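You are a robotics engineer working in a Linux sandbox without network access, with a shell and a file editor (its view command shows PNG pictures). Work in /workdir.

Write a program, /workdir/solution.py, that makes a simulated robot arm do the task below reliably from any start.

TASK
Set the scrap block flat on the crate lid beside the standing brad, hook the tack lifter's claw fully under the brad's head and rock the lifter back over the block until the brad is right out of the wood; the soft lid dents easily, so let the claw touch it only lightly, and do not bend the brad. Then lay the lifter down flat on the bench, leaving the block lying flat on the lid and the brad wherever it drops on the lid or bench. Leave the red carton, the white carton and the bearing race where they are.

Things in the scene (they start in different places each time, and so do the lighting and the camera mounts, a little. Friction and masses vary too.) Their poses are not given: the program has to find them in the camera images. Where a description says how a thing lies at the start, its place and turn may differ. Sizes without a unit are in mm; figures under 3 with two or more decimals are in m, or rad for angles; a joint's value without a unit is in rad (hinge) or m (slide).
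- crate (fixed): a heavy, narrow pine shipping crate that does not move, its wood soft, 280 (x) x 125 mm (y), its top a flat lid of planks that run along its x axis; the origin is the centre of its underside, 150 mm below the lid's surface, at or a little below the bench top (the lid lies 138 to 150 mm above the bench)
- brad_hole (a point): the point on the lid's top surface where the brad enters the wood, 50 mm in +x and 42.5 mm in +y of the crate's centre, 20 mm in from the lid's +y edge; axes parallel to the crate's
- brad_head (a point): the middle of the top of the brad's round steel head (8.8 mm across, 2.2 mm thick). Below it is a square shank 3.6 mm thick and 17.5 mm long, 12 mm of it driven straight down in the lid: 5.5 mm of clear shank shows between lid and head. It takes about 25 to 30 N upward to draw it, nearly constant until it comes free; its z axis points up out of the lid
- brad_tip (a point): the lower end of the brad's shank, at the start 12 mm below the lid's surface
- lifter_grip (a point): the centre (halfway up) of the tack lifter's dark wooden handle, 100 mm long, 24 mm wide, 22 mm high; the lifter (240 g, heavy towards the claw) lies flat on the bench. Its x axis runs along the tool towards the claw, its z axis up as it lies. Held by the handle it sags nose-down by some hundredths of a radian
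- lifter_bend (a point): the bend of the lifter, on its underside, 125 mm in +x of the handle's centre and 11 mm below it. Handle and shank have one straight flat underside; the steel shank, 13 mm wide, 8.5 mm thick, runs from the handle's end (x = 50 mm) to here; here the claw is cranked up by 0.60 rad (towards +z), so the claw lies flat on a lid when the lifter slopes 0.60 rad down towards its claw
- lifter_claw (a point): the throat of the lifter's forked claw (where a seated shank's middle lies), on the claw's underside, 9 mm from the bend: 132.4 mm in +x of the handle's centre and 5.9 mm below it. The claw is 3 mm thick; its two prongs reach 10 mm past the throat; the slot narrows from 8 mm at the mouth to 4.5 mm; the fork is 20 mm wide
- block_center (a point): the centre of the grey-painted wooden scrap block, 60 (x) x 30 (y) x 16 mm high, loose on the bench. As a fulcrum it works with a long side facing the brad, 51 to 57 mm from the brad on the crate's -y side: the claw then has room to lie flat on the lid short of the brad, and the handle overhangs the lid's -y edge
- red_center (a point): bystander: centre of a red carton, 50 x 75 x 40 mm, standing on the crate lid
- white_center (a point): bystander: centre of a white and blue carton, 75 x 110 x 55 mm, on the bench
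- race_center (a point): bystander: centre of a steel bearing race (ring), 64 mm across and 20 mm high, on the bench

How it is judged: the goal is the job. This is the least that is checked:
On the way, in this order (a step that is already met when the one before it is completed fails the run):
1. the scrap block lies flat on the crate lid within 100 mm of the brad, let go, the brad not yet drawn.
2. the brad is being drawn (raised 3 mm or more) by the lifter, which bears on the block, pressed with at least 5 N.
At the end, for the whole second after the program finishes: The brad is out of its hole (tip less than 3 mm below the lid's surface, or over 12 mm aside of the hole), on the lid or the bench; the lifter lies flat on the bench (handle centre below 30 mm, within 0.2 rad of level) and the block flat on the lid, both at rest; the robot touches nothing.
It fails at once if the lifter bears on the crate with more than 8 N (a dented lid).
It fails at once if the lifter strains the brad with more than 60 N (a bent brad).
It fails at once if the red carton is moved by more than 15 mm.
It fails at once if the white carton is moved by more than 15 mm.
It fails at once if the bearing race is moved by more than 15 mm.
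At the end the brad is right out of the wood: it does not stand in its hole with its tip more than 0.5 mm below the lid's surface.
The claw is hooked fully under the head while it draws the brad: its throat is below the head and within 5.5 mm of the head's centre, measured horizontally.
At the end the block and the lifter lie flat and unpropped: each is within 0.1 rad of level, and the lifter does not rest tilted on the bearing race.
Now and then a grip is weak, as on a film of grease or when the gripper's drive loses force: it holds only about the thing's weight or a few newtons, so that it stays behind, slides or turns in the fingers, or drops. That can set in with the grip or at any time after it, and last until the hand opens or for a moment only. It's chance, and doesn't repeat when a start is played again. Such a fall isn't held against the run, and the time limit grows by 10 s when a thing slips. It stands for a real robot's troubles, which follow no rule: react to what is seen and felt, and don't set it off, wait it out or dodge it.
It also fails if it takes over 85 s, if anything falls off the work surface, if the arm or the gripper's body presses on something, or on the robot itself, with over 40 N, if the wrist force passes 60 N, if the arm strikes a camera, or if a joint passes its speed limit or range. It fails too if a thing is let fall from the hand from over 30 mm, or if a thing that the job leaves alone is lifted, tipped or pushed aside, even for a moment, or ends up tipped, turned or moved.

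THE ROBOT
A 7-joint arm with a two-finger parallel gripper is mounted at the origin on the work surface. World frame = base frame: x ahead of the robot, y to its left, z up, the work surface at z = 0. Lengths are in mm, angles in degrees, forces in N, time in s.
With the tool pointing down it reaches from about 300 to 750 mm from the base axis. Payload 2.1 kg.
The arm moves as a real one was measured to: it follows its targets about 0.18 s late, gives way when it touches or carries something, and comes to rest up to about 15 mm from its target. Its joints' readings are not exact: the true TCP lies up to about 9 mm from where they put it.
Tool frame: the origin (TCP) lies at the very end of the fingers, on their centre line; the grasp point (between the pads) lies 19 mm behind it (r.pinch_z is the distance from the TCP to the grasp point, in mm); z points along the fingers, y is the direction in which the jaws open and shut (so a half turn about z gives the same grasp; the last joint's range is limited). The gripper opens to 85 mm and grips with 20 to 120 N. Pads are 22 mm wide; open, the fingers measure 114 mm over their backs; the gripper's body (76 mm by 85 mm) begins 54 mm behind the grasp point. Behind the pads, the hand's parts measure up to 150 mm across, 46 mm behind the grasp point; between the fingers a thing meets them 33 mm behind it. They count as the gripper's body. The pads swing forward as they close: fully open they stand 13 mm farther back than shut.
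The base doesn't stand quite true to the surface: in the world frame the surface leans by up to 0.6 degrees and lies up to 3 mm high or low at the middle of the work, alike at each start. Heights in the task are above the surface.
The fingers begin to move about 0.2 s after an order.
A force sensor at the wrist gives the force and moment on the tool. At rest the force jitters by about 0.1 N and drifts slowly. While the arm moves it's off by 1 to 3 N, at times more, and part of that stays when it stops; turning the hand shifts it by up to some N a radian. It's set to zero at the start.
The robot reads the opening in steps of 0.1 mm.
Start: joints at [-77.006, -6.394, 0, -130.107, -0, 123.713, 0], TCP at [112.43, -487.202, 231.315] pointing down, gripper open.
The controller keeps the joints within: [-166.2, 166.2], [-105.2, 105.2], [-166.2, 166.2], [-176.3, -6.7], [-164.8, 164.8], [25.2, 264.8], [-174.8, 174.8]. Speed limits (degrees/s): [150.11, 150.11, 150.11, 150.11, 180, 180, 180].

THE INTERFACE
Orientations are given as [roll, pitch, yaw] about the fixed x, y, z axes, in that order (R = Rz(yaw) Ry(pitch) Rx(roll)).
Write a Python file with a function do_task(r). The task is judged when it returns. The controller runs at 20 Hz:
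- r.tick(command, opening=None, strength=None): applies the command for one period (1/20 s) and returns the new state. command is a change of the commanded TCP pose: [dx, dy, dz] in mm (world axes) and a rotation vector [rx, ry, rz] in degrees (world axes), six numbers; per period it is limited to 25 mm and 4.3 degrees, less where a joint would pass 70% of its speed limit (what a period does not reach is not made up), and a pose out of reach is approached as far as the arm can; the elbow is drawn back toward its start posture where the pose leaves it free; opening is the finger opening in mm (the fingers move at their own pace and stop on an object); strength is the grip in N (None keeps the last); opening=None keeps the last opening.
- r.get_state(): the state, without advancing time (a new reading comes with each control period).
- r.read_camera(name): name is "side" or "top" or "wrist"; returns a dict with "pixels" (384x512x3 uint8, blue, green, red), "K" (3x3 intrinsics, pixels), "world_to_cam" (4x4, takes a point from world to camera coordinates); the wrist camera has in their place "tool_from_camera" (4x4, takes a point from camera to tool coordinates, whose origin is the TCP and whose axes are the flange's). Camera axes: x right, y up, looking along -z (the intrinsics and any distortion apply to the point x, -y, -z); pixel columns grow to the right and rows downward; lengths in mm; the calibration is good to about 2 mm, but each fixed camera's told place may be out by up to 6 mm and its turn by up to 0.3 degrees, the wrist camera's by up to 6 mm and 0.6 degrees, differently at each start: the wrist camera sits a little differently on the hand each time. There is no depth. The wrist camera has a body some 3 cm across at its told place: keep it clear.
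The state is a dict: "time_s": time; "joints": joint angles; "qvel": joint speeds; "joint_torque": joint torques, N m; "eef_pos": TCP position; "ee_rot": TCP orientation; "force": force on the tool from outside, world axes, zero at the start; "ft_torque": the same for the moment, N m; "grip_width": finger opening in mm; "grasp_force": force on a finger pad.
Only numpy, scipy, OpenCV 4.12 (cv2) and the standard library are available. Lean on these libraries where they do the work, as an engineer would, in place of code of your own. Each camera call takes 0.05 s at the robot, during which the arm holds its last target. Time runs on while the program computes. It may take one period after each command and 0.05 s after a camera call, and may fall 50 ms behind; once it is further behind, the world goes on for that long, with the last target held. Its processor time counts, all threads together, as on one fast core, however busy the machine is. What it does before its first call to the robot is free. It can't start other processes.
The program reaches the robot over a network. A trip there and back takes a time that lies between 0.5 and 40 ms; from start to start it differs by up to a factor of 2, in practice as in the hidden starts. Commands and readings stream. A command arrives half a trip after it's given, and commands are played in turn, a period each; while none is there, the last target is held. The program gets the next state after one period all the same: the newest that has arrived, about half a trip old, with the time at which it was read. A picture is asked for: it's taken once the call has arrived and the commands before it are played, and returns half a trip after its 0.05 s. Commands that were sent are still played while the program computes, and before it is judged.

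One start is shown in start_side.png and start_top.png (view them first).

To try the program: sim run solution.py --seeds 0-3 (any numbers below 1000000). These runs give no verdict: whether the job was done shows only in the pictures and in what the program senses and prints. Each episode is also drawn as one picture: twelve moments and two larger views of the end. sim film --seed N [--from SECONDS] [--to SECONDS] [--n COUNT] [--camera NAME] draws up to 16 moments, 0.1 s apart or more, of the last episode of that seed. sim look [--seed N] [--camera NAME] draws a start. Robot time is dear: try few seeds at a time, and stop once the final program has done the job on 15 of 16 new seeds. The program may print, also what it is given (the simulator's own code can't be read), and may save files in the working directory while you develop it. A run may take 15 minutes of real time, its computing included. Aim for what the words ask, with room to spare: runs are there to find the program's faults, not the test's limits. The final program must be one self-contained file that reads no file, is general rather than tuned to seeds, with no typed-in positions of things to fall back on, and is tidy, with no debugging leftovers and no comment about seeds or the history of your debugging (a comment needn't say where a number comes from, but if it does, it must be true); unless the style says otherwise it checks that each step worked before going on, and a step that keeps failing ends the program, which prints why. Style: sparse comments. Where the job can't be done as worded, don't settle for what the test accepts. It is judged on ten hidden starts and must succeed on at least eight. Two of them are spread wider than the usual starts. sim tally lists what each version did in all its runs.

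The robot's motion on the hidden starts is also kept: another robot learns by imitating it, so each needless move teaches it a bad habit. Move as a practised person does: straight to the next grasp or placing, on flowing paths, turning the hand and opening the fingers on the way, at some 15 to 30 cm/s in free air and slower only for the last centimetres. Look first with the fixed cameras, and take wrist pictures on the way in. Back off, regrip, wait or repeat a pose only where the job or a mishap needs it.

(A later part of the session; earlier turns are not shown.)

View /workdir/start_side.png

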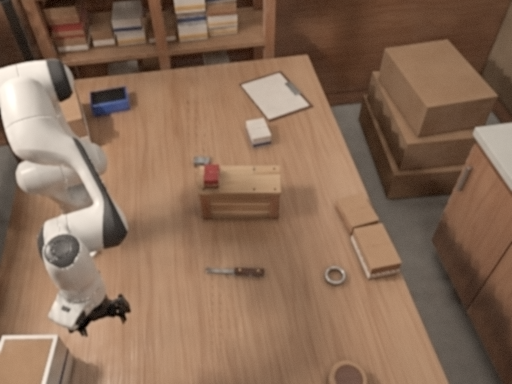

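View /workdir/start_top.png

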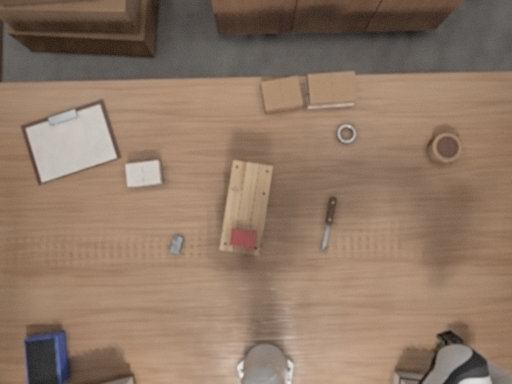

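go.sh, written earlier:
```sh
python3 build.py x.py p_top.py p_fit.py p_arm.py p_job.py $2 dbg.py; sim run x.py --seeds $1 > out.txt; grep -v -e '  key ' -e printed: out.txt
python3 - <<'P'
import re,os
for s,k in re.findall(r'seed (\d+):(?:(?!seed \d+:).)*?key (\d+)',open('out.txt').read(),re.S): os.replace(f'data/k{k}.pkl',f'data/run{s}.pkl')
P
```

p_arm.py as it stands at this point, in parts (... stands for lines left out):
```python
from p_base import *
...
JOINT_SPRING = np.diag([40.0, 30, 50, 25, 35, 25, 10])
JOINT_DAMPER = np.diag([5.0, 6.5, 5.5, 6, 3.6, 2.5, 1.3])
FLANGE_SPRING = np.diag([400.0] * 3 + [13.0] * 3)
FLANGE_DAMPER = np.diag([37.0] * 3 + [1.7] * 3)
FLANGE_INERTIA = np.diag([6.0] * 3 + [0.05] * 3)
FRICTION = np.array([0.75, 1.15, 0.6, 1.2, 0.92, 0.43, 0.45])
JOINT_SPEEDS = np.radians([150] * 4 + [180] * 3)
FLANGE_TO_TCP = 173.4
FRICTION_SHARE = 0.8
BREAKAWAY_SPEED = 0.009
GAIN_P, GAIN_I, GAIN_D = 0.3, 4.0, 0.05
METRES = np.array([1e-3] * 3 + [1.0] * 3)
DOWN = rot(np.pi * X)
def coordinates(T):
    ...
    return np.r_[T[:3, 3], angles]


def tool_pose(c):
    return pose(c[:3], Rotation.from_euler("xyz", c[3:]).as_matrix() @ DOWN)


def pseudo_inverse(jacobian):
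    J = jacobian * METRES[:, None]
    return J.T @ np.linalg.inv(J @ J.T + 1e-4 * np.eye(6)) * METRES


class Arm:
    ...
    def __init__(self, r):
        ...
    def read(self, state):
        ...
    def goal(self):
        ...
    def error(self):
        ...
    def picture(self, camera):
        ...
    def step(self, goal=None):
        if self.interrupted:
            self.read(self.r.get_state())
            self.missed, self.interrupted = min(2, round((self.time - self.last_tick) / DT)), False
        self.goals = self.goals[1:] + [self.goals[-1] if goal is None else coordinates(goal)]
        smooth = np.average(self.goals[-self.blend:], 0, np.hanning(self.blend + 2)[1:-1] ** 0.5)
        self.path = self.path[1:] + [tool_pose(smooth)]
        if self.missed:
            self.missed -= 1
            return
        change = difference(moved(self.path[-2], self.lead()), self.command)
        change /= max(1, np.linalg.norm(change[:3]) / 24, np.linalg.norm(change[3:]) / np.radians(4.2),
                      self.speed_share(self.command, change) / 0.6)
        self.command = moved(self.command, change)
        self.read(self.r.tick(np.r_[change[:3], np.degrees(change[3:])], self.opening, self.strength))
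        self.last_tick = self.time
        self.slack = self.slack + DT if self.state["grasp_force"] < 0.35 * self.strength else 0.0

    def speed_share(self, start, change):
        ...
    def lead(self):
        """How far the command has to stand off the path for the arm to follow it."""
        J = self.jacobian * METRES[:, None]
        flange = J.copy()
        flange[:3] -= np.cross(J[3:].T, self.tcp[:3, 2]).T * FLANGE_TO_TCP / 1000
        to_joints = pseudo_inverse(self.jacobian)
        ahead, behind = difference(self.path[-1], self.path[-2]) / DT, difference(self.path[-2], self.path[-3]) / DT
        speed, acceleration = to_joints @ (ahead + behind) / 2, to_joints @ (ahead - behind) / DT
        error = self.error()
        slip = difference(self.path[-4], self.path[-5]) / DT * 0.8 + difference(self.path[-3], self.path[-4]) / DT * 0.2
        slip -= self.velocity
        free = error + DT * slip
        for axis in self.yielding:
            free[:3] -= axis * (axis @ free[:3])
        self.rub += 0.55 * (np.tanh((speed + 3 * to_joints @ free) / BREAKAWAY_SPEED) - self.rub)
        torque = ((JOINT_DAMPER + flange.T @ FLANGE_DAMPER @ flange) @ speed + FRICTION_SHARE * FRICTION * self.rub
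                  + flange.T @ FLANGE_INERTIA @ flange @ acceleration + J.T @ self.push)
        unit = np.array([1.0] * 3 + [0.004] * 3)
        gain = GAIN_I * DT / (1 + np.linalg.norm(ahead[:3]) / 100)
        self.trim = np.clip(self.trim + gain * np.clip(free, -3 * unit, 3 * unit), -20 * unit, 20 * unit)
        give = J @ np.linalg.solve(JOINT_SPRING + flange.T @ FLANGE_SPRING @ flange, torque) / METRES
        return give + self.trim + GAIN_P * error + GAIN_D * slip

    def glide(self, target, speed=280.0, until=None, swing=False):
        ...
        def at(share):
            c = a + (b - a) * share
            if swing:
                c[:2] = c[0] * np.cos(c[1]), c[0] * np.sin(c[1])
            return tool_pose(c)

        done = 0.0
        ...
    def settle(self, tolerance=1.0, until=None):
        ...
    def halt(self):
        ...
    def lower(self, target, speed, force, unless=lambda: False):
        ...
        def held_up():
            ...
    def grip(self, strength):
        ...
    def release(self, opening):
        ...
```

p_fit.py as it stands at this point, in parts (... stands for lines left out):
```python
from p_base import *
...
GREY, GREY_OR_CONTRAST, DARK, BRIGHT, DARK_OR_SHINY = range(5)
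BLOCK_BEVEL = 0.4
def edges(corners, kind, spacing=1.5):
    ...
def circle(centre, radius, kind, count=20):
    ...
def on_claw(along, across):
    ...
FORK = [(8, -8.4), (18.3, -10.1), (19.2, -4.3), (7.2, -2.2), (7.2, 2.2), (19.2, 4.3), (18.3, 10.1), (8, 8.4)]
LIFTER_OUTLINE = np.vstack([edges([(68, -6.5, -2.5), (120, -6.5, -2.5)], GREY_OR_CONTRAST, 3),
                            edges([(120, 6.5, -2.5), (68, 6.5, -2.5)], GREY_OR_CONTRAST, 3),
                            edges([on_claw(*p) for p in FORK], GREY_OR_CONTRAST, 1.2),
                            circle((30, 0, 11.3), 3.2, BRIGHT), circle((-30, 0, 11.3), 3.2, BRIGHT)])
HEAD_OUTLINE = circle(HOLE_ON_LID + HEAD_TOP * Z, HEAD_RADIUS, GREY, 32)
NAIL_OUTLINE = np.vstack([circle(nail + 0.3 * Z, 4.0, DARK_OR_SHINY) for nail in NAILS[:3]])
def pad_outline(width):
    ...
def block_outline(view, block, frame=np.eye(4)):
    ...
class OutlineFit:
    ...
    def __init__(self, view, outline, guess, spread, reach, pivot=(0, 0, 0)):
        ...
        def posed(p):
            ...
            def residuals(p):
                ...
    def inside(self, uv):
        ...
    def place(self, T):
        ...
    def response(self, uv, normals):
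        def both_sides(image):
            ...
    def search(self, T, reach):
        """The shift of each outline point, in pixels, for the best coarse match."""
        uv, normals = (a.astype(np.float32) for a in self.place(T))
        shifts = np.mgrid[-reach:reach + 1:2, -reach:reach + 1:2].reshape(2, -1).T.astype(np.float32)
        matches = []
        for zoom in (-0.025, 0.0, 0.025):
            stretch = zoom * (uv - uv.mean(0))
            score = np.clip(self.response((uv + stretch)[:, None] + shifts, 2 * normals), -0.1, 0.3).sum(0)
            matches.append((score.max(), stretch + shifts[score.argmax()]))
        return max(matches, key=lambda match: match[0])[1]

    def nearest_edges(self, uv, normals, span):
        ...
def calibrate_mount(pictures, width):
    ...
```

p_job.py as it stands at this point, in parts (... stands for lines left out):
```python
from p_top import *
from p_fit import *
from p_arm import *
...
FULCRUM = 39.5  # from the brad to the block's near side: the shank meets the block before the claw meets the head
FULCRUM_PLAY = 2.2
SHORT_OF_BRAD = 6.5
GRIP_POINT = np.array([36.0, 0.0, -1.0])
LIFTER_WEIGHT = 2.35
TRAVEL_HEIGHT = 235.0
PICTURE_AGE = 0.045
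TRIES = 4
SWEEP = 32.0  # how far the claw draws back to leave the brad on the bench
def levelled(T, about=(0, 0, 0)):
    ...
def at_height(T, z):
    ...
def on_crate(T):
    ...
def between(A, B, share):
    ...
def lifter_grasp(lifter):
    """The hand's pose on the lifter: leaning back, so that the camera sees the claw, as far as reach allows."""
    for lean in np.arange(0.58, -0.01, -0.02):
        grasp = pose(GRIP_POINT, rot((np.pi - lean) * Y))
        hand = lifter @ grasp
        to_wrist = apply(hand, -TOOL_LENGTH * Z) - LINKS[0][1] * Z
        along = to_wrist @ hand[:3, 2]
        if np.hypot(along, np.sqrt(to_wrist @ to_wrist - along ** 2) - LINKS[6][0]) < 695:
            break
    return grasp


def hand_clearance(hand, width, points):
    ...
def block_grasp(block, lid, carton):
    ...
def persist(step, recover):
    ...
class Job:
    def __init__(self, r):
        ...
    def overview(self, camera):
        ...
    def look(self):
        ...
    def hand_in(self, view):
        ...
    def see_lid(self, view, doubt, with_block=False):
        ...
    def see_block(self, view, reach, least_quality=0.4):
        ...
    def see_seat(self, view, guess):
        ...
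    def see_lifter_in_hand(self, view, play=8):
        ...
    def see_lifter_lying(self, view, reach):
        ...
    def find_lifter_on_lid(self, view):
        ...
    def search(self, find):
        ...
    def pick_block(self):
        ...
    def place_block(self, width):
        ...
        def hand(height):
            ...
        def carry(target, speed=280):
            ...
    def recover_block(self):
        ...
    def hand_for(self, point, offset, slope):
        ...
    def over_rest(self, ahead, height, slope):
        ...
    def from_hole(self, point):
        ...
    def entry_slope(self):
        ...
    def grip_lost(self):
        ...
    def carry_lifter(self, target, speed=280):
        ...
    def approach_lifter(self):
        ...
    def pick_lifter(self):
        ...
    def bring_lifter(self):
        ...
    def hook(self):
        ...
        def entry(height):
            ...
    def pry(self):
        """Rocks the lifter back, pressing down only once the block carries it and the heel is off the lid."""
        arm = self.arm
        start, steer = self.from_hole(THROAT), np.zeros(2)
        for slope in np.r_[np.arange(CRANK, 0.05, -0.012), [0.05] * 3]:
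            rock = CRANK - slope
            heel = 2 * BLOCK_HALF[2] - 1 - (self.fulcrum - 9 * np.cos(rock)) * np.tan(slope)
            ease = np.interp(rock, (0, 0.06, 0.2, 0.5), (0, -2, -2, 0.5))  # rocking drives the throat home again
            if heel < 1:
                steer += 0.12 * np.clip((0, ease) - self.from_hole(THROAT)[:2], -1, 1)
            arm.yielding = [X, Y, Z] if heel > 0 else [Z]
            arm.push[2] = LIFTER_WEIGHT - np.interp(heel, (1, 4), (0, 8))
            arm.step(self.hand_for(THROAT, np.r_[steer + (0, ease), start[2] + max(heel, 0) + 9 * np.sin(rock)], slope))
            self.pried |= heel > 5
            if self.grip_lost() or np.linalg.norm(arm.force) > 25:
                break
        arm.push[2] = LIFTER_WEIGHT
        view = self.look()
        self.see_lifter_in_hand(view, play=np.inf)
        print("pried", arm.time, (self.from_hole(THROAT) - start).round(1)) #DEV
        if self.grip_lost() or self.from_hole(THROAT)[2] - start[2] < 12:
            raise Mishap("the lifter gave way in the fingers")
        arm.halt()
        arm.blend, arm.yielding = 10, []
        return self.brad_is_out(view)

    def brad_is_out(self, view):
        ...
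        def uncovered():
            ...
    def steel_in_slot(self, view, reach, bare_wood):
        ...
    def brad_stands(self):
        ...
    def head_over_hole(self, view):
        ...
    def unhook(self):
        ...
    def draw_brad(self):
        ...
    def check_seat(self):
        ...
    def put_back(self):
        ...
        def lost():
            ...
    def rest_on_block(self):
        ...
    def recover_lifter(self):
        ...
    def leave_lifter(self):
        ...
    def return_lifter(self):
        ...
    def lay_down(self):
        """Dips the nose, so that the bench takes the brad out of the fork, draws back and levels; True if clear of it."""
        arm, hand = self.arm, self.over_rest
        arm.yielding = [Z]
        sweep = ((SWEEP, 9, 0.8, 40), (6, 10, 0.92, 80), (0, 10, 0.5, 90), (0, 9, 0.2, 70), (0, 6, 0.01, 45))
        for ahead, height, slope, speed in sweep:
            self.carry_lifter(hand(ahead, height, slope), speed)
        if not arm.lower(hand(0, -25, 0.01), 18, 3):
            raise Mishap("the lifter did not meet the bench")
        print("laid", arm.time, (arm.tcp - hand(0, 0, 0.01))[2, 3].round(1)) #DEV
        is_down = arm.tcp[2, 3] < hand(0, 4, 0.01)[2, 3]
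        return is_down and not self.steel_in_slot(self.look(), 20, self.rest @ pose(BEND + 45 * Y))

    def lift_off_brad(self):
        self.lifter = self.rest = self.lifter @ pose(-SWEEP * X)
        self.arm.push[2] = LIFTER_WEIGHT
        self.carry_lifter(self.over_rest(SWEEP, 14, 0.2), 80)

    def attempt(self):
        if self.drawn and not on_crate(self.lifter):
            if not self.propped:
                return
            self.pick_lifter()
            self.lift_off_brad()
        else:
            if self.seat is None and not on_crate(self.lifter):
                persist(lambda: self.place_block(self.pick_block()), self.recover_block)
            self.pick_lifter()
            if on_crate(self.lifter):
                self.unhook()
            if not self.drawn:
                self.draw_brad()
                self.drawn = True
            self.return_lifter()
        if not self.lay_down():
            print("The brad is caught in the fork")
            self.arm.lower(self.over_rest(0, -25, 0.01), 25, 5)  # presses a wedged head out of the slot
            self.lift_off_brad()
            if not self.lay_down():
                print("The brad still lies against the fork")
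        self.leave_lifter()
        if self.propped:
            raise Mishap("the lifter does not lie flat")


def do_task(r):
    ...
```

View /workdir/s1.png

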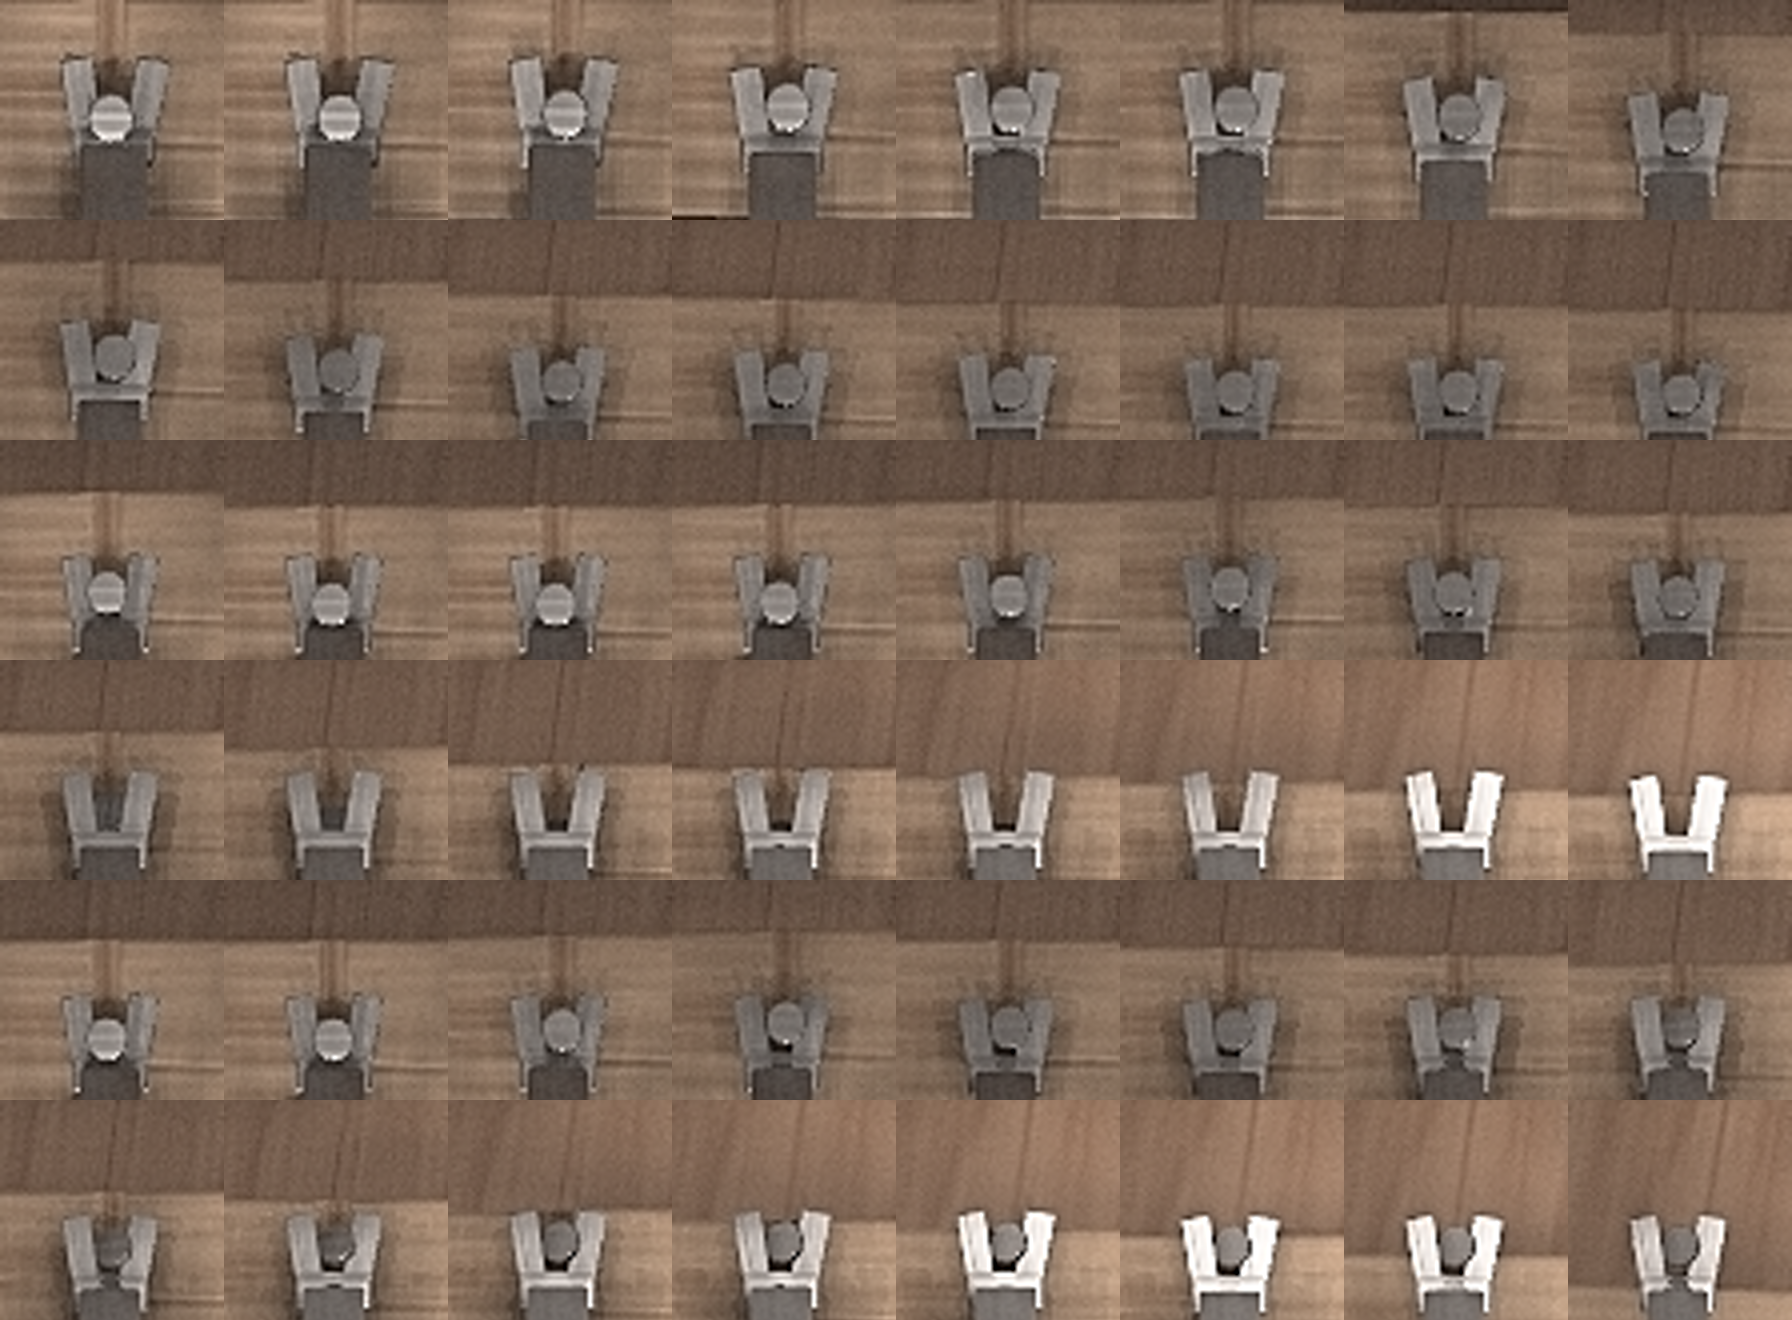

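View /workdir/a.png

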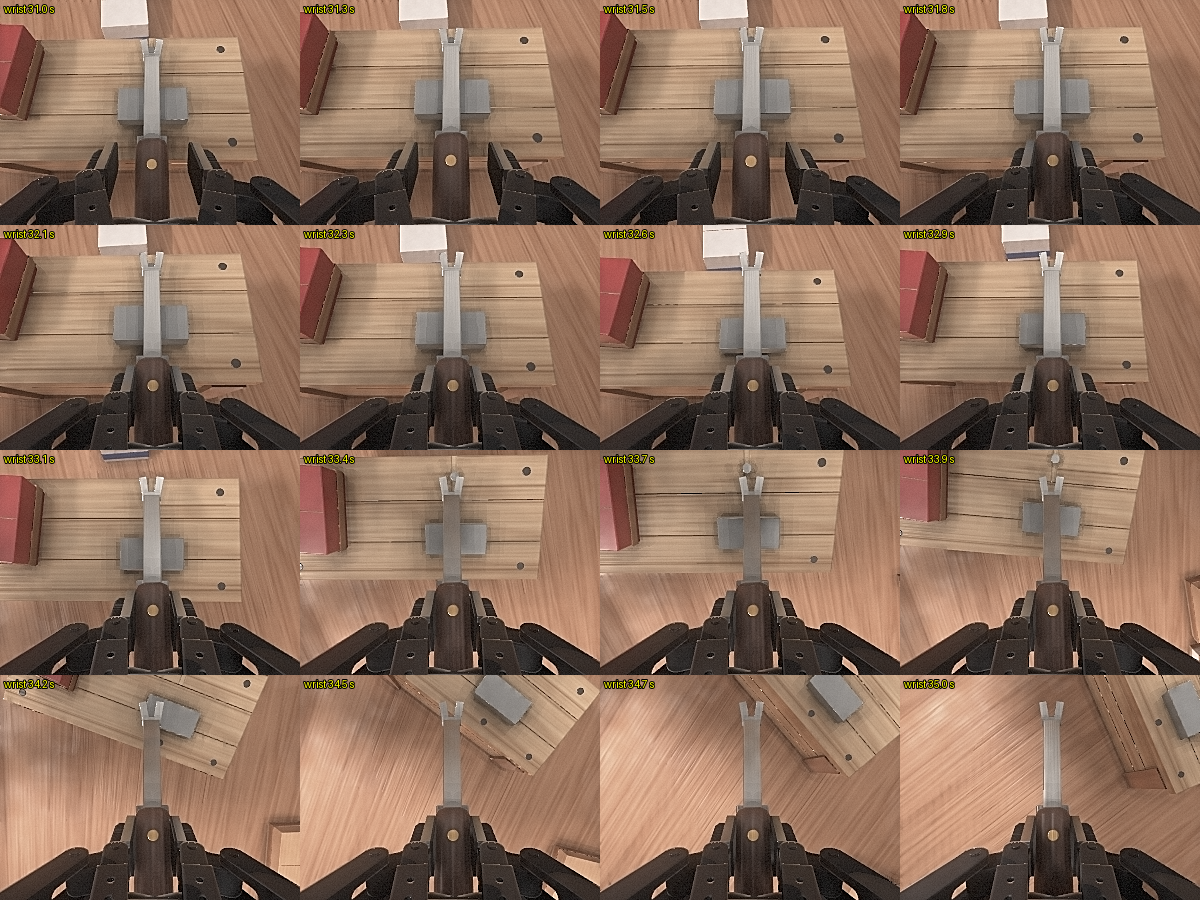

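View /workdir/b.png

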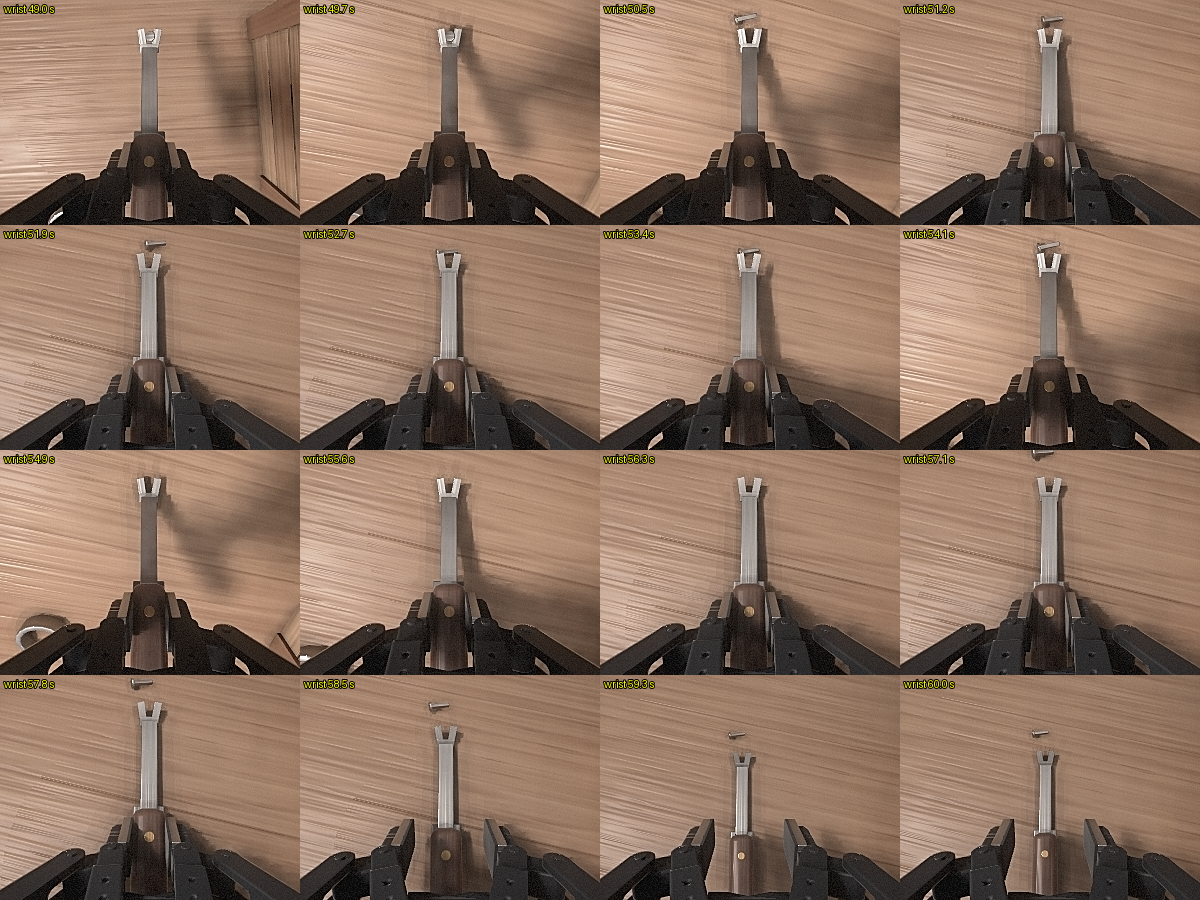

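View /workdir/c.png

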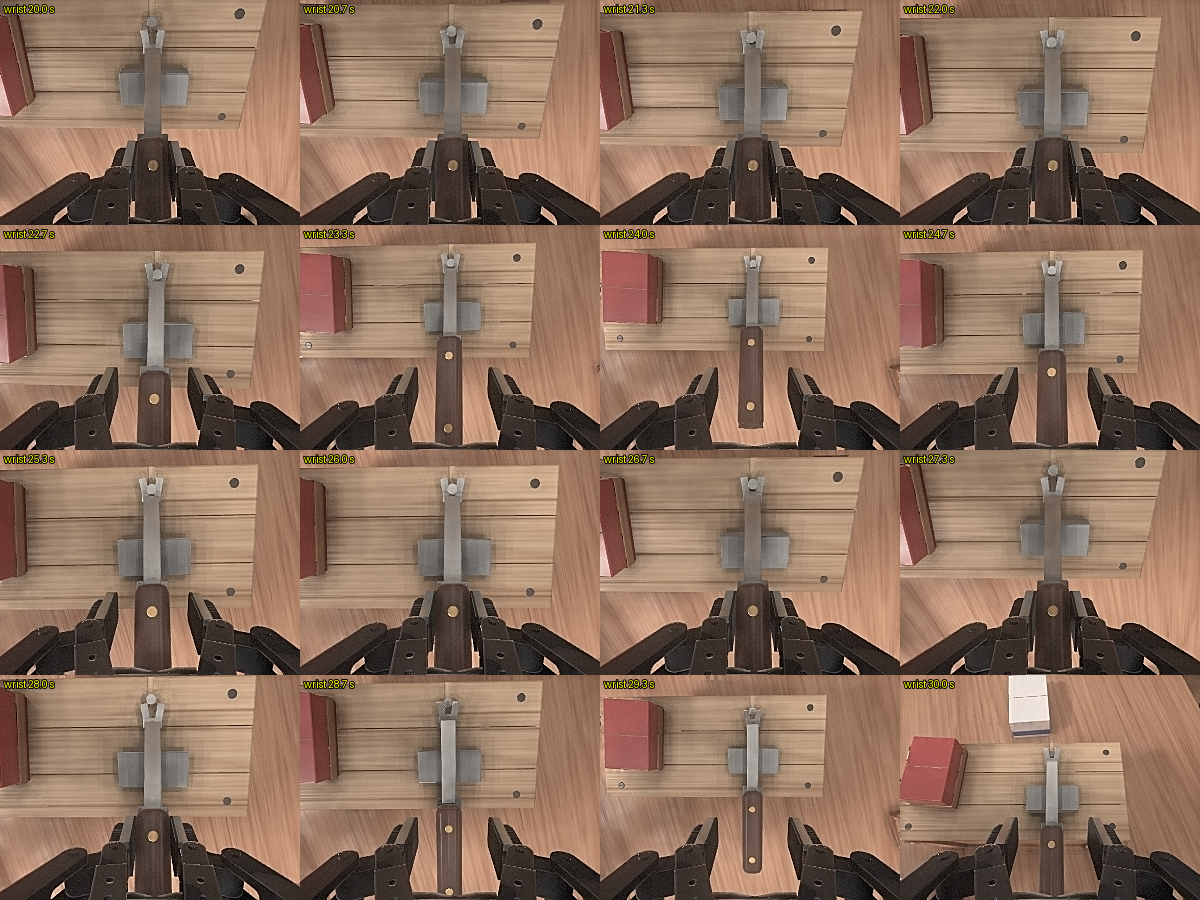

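```bash
cd /workdir && g(){ cp $(sim film --seed $1 --from $2 --to $3 --n 16 --camera $4 | sed 's/picture: //') $5; }; g 312 33.5 44 top a.png; g 312 33.5 44 side b.png; g 312 0 18 top c.png; python3 -c "
import cv2,numpy as np
cv2.imwrite('a.png',np.vstack([cv2.imread(f) for f in ('a.png','b.png')]+[cv2.imread('c.png')[-450:]]))"
cat > sink.py <<'P'
import subprocess,re,sys,cv2,numpy as np
o=[]
for s,t in zip(sys.argv[1::2],sys.argv[2::2]):
    t=float(t);f=subprocess.check_output(f'sim film --seed {s} --from {t-9.5} --to {t-4} --n 16 --camera wrist',shell=True,text=True).split('picture: ')[1].strip()
    im=cv2.imread(f);r=[]
    for i in range(0,16,2):
        r.append(cv2.resize(im[i//4*225:i//4*225+225,i%4*300:i%4*300+300][8:62,130:170],None,fx=3,fy=3,interpolation=cv2.INTER_CUBIC))
    r=np.hstack(r);cv2.putText(r,s,(4,16),0,.6,(0,255,255),2);o.append(r)
if len(o)%2:o.append(0*o[0])
cv2.imwrite('m.png',np.vstack([np.hstack(o[i:i+2]) for i in range(0,len(o),2)]))
P
python3 sink.py 300 31.1 301 31 302 31.2 303 32.3 304 30.8 305 31.3 306 32.1 307 33.5 308 32.5 309 40.5 310 35 311 33 313 32.7 314 31.5
```

View /workdir/a.png

View /workdir/m.png

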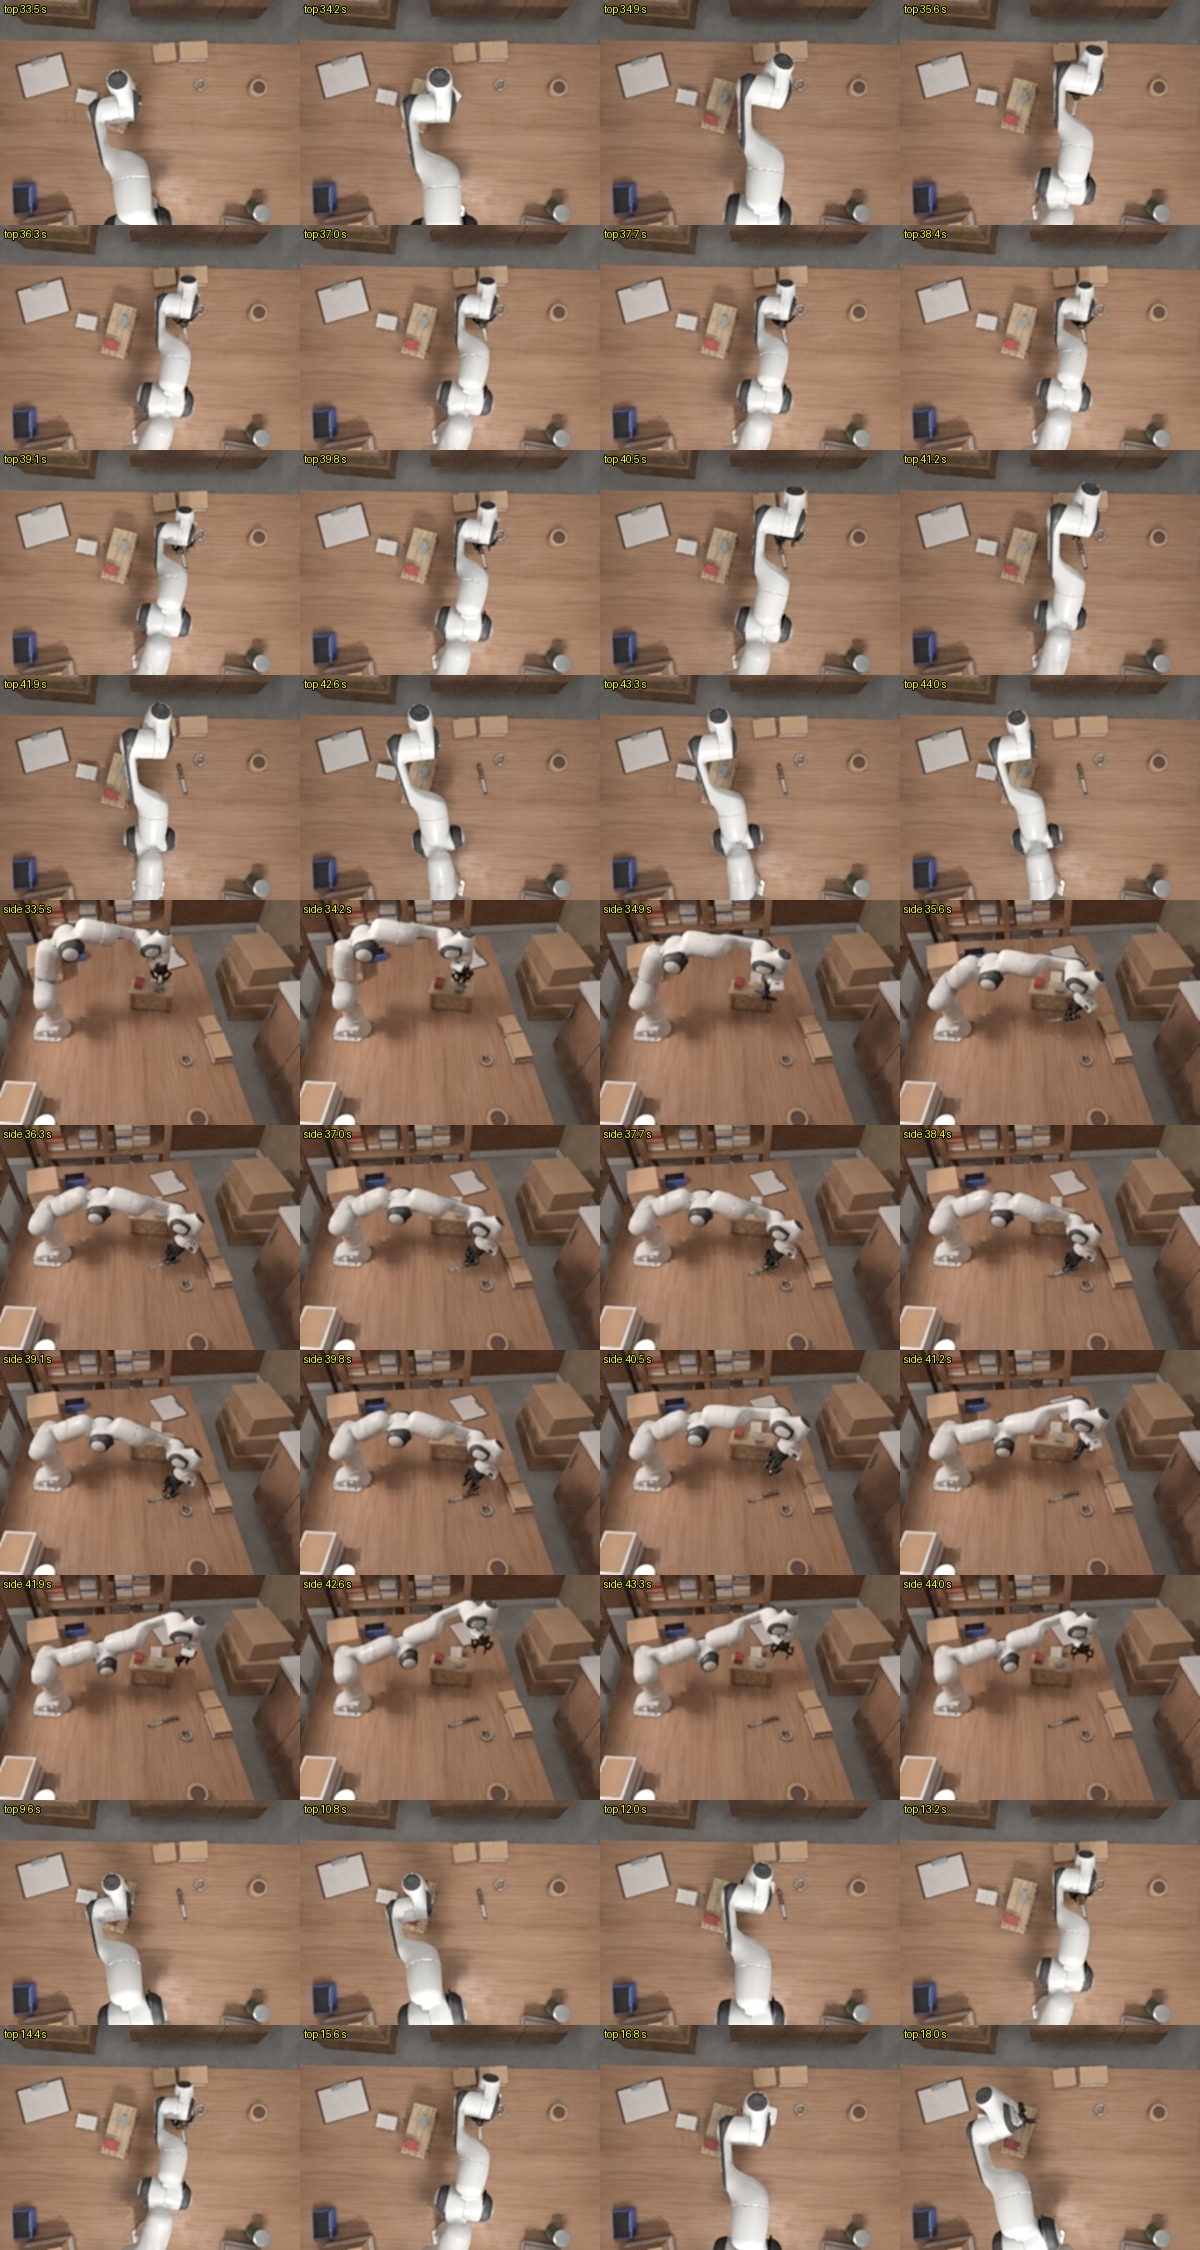

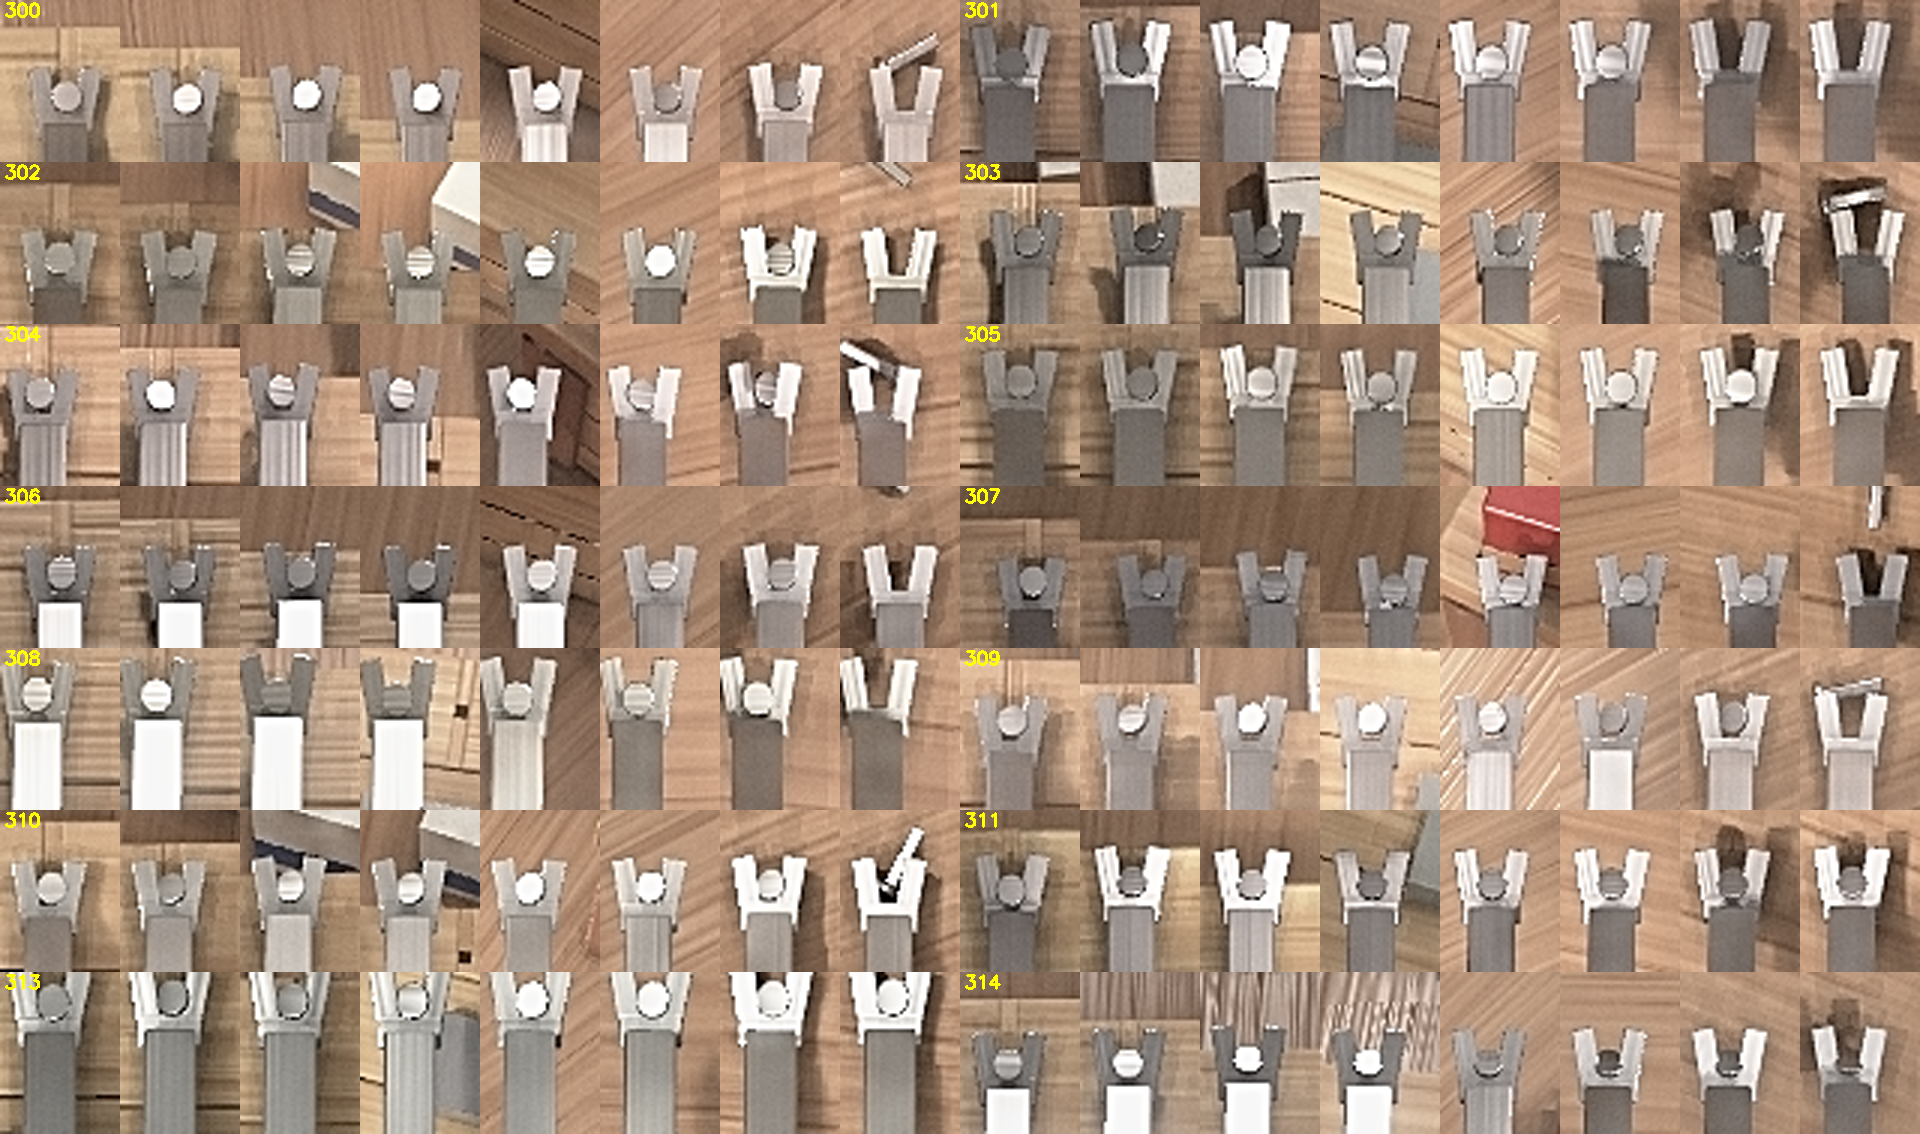

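```bash
cd /workdir && python3 - <<'P'
def rep(a,b):
    global s
    assert s.count(a)==1,a
    s=s.replace(a,b)
def span(a,b,new):
    global s
    i=s.index(a);j=s.index(b,i);s=s[:i]+new+s[j:]
s=open('p_arm.py').read()
rep('''def pseudo_inverse''','''def stretch(hand):
    """About how far the wrist is from the shoulder; the elbow is straight at 719."""
    to_wrist = apply(hand, -TOOL_LENGTH * Z) - LINKS[0][1] * Z
    along = to_wrist @ hand[:3, 2]
    return np.hypot(along, np.sqrt(to_wrist @ to_wrist - along ** 2) - LINKS[6][0])


def within_reach(hand):
    outward = np.r_[hand[:2, 3], 0] / np.linalg.norm(hand[:2, 3])
    return shifted(hand, -max(0, stretch(hand) - 704) * outward)


def pseudo_inverse''')
rep('''            return tool_pose(c)

        done''','''            return within_reach(tool_pose(c))

        done''')
rep('''        give = J @''','''        if np.linalg.norm(self.force) < 8:  # a trim at its limit in free air: the controller has cut a command short
            self.command = moved(self.command, -0.1 * free * (abs(self.trim) >= 20 * unit))
        give = J @''')
rep('''        change = difference(moved(self.path[-2], self.lead()), self.command)
''','''        wanted = moved(self.path[-2], self.lead())
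        change = difference(wanted, self.command)
''')
open('p_arm.py','w').write(s)
s=open('p_fit.py').read()
s=s.replace("stretch = zoom","growth = zoom").replace("uv + stretch","uv + growth").replace("stretch + shifts","growth + shifts")
open('p_fit.py','w').write(s)
s=open('p_job.py').read()
span("        hand = lifter @ grasp\n","            break\n","        if stretch(lifter @ grasp) < 695:\n")
span("            ease = np.interp","            arm.yielding = [X, Y, Z] if heel",'''            if heel < 1:
                steer -= 0.12 * np.clip(self.from_hole(THROAT)[:2], -1, 1)
''')
rep("np.r_[steer + (0, ease),","np.r_[steer,")
rep('''        is_down = arm.tcp[2, 3] < hand(0, 4, 0.01)[2, 3]
        return is_down and not self.steel_in_slot(self.look(), 20, self.rest @ pose(BEND + 45 * Y))
''','''        is_down = arm.tcp[2, 3] < hand(0, 4, 0.01)[2, 3]
        return is_down and not self.steel_in_slot(self.look(), 16, self.rest @ pose(BEND + 45 * Y))

    def press_brad_out(self):
        arm = self.arm
        arm.yielding = [Z]
        arm.glide(shifted(arm.goal, -10 * Z), 25, lambda: arm.force[2] > 7)
        arm.halt()
        arm.yielding = []
''')
rep('''            self.arm.lower(self.over_rest(0, -25, 0.01), 25, 5)  # presses a wedged head out of the slot
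''','''            self.press_brad_out()
''')
open('p_job.py','w').write(s)
open('inj.py','w').write('''#BEGIN
_hk=Job.hook;_n=[0]
def _h2(s):
    _n[0]+=1
    if _n[0]==1:
        s.seat=None;raise Mishap("the block has shifted")
    return _hk(s)
Job.hook=_h2
''')
P
python3 - <<'P'
import pickle,glob,numpy as np
for f in sorted(glob.glob('/workdir/data/run*.pkl')):
    L=pickle.load(open(f,'rb'));T=np.array([x[4] for x in L['t']]);print(f[-11:],abs(T).max(0).round(3))
P
bash go.sh 312 inj.py | grep -v held;bash go.sh 309,314,315 | grep -v held; python3 load.py 312 309 314 315
```

View /workdir/m.png

```text
ta/run0.pkl [7.935 5.816 7.117 0.017 0.024 0.016]
ta/run1.pkl [4.528 3.931 3.841 0.015 0.02  0.024]
a/run10.pkl [3.265 4.251 3.529 0.013 0.009 0.016]
/run100.pkl [4.55  5.034 3.51  0.018 0.017 0.023]
/run102.pkl [4.138 5.021 3.337 0.017 0.015 0.017]
/run107.pkl [4.229 4.24  3.624 0.017 0.018 0.019]
a/run11.pkl [2.956 4.95  4.552 0.028 0.015 0.022]
/run111.pkl [4.041 4.005 2.698 0.016 0.015 0.018]
/run112.pkl [4.865 5.016 2.758 0.015 0.014 0.016]
a/run12.pkl [4.935 5.164 3.67  0.018 0.019 0.021]
a/run13.pkl [3.133 4.504 4.377 0.018 0.016 0.022]
/run132.pkl [4.329 2.855 2.614 0.016 0.014 0.016]
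ta/run2.pkl [4.272 4.788 3.559 0.018 0.018 0.023]
/run204.pkl [4.34  4.252 3.697 0.019 0.018 0.021]
/run205.pkl [6.044 6.587 4.046 0.02  0.016 0.022]
ta/run3.pkl [4.049 4.235 3.686 0.019 0.012 0.016]
ta/run4.pkl [5.549 5.535 3.504 0.022 0.014 0.016]
ta/run5.pkl [5.244 4.538 4.416 0.02  0.015 0.025]
ta/run6.pkl [4.933 4.478 4.208 0.021 0.015 0.017]
ta/run7.pkl [4.073 4.482 3.147 0.019 0.014 0.016]
ta/run8.pkl [5.081 4.897 4.222 0.02  0.019 0.021]
ta/run9.pkl [4.372 4.098 3.575 0.016 0.015 0.015]
seed 312: ran (53.03 s, 0.89 s of it while the program computed)
  peaks (forces smoothed over 0.04 s; joint_speed as a share of its limit): {'wrist_N': 7.92, 'joint_speed': 0.44}
    block z by touch 7.8
    seat -1.0 40.0 0.009 0.74
    Mishap: the block has shifted
    block z by touch 7.3
    seat 0.1 39.2 0.001 0.79
    touch 40.0667 [ 0.4 -7.2  0. ]
    seated 42.2833 14.5 [ 0.3 -0.2 -0.5] [ 0.   0.  -0.8] [-0.6 -2.3  2.2]
    pried 44.7417 [-2.2  3.1 16.9]
    slot 0.07 0.37
    stands [np.float64(0.15625), np.float64(0.15625), np.float64(0.15625), np.float64(0.125), np.float64(0.0)]
    laid 50.3833 -0.9
    slot 0.34 0.45
    roll 0.001 0.95
    The brad is out and the lifter lies on the bench
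seed 312 drawn, picture: /workdir/pics/film_122_312.png
1 run
seed 309: ran (70.01 s, 0.51 s of it while the program computed)
  peaks (forces smoothed over 0.04 s; joint_speed as a share of its limit): {'wrist_N': 18.66, 'joint_speed': 0.42}
    block z by touch 21.6
    seat -6.7 46.5 0.024 0.43
    Mishap: the block is off its place
    block z by touch 8.3
    seat 4.1 37.7 0.02 0.27
    touch 23.8583 [ 2.8  2.6 22.8]
    seated 24.625 0.0 [ -4.7 -10.3  25.1] [ 0.5  0.  21.7] [ 1.3 -4.3 -7.7]
    The claw did not take the brad
    Mishap: the brad and the lid's nails are not in sight
    touch 38.8 [ 5.2  7.4 18.7]
    seated 39.1667 -4.0 [  2.2 -11.8  22.7] [ 0.1  0.  18.1] [ 2.2 -4.3 -6.9]
    The claw did not take the brad
    Mishap: the brad and the lid's nails are not in sight
    touch 53.95 [ 5.9 -2.  18.2]
    seated 54.6167 -1.0 [ -0.7 -12.1  22. ] [-0.1  0.  17.1] [-1.8 -5.  -6. ]
    The claw did not take the brad
    Mishap: the brad and the lid's nails are not in sight
    Mishap: the grip on the lifter gave way
    Stopped: the grip on the lifter gave way, after 4 tries
seed 314: ran (36.35 s, 0.56 s of it while the program computed)
  peaks (forces smoothed over 0.04 s; joint_speed as a share of its limit): {'wrist_N': 7.43, 'joint_speed': 0.47}
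    block z by touch 8.5
    seat 0.0 39.8 -0.003 0.9
    touch 18.6917 [ 0.1 -7.1 -0.7]
    seated 20.9083 14.5 [ 0.3 -0.5 -1.2] [ 0.  0. -3.] [-0.3 -1.1  0.7]
    pried 23.375 [-2.3  3.4 17.7]
    slot 0.03 0.36
    stands [np.float64(0.15625), np.float64(0.15625), np.float64(0.15625), np.float64(0.125), np.float64(0.03125)]
    laid 29.05 -1.8
    slot 0.12 0.42
    The brad is caught in the fork
    laid 33.6667 -1.4
    slot 0.33 0.42
    roll 0.039 1.0
    The brad is out and the lifter lies on the bench
seed 315: ran (33.01 s, 0.57 s of it while the program computed)
  peaks (forces smoothed over 0.04 s; joint_speed as a share of its limit): {'wrist_N': 7.25, 'joint_speed': 0.46}
    block z by touch 1.3
    seat -0.6 39.5 0.009 0.66
    touch 20.175 [ 0.5 -7.3  0.5]
    seated 22.3833 14.5 [0.5 0.  0.2] [ 0.   0.  -0.5] [-0.6 -2.2  1.4]
    pried 24.8417 [-3.1  2.5 15.9]
    slot 0.08 0.36
    stands [np.float64(0.0), np.float64(0.0625), np.float64(0.0625), np.float64(0.0625), np.float64(0.03125)]
    laid 30.375 0.2
    slot 0.3 0.38
    roll 0.001 0.96
    The brad is out and the lifter lies on the bench
seed 309 drawn, picture: /workdir/pics/film_125_309.png
seed 314 drawn, picture: /workdir/pics/film_125_314.png
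seed 315 drawn, picture: /workdir/pics/film_125_315.png
3 run
```

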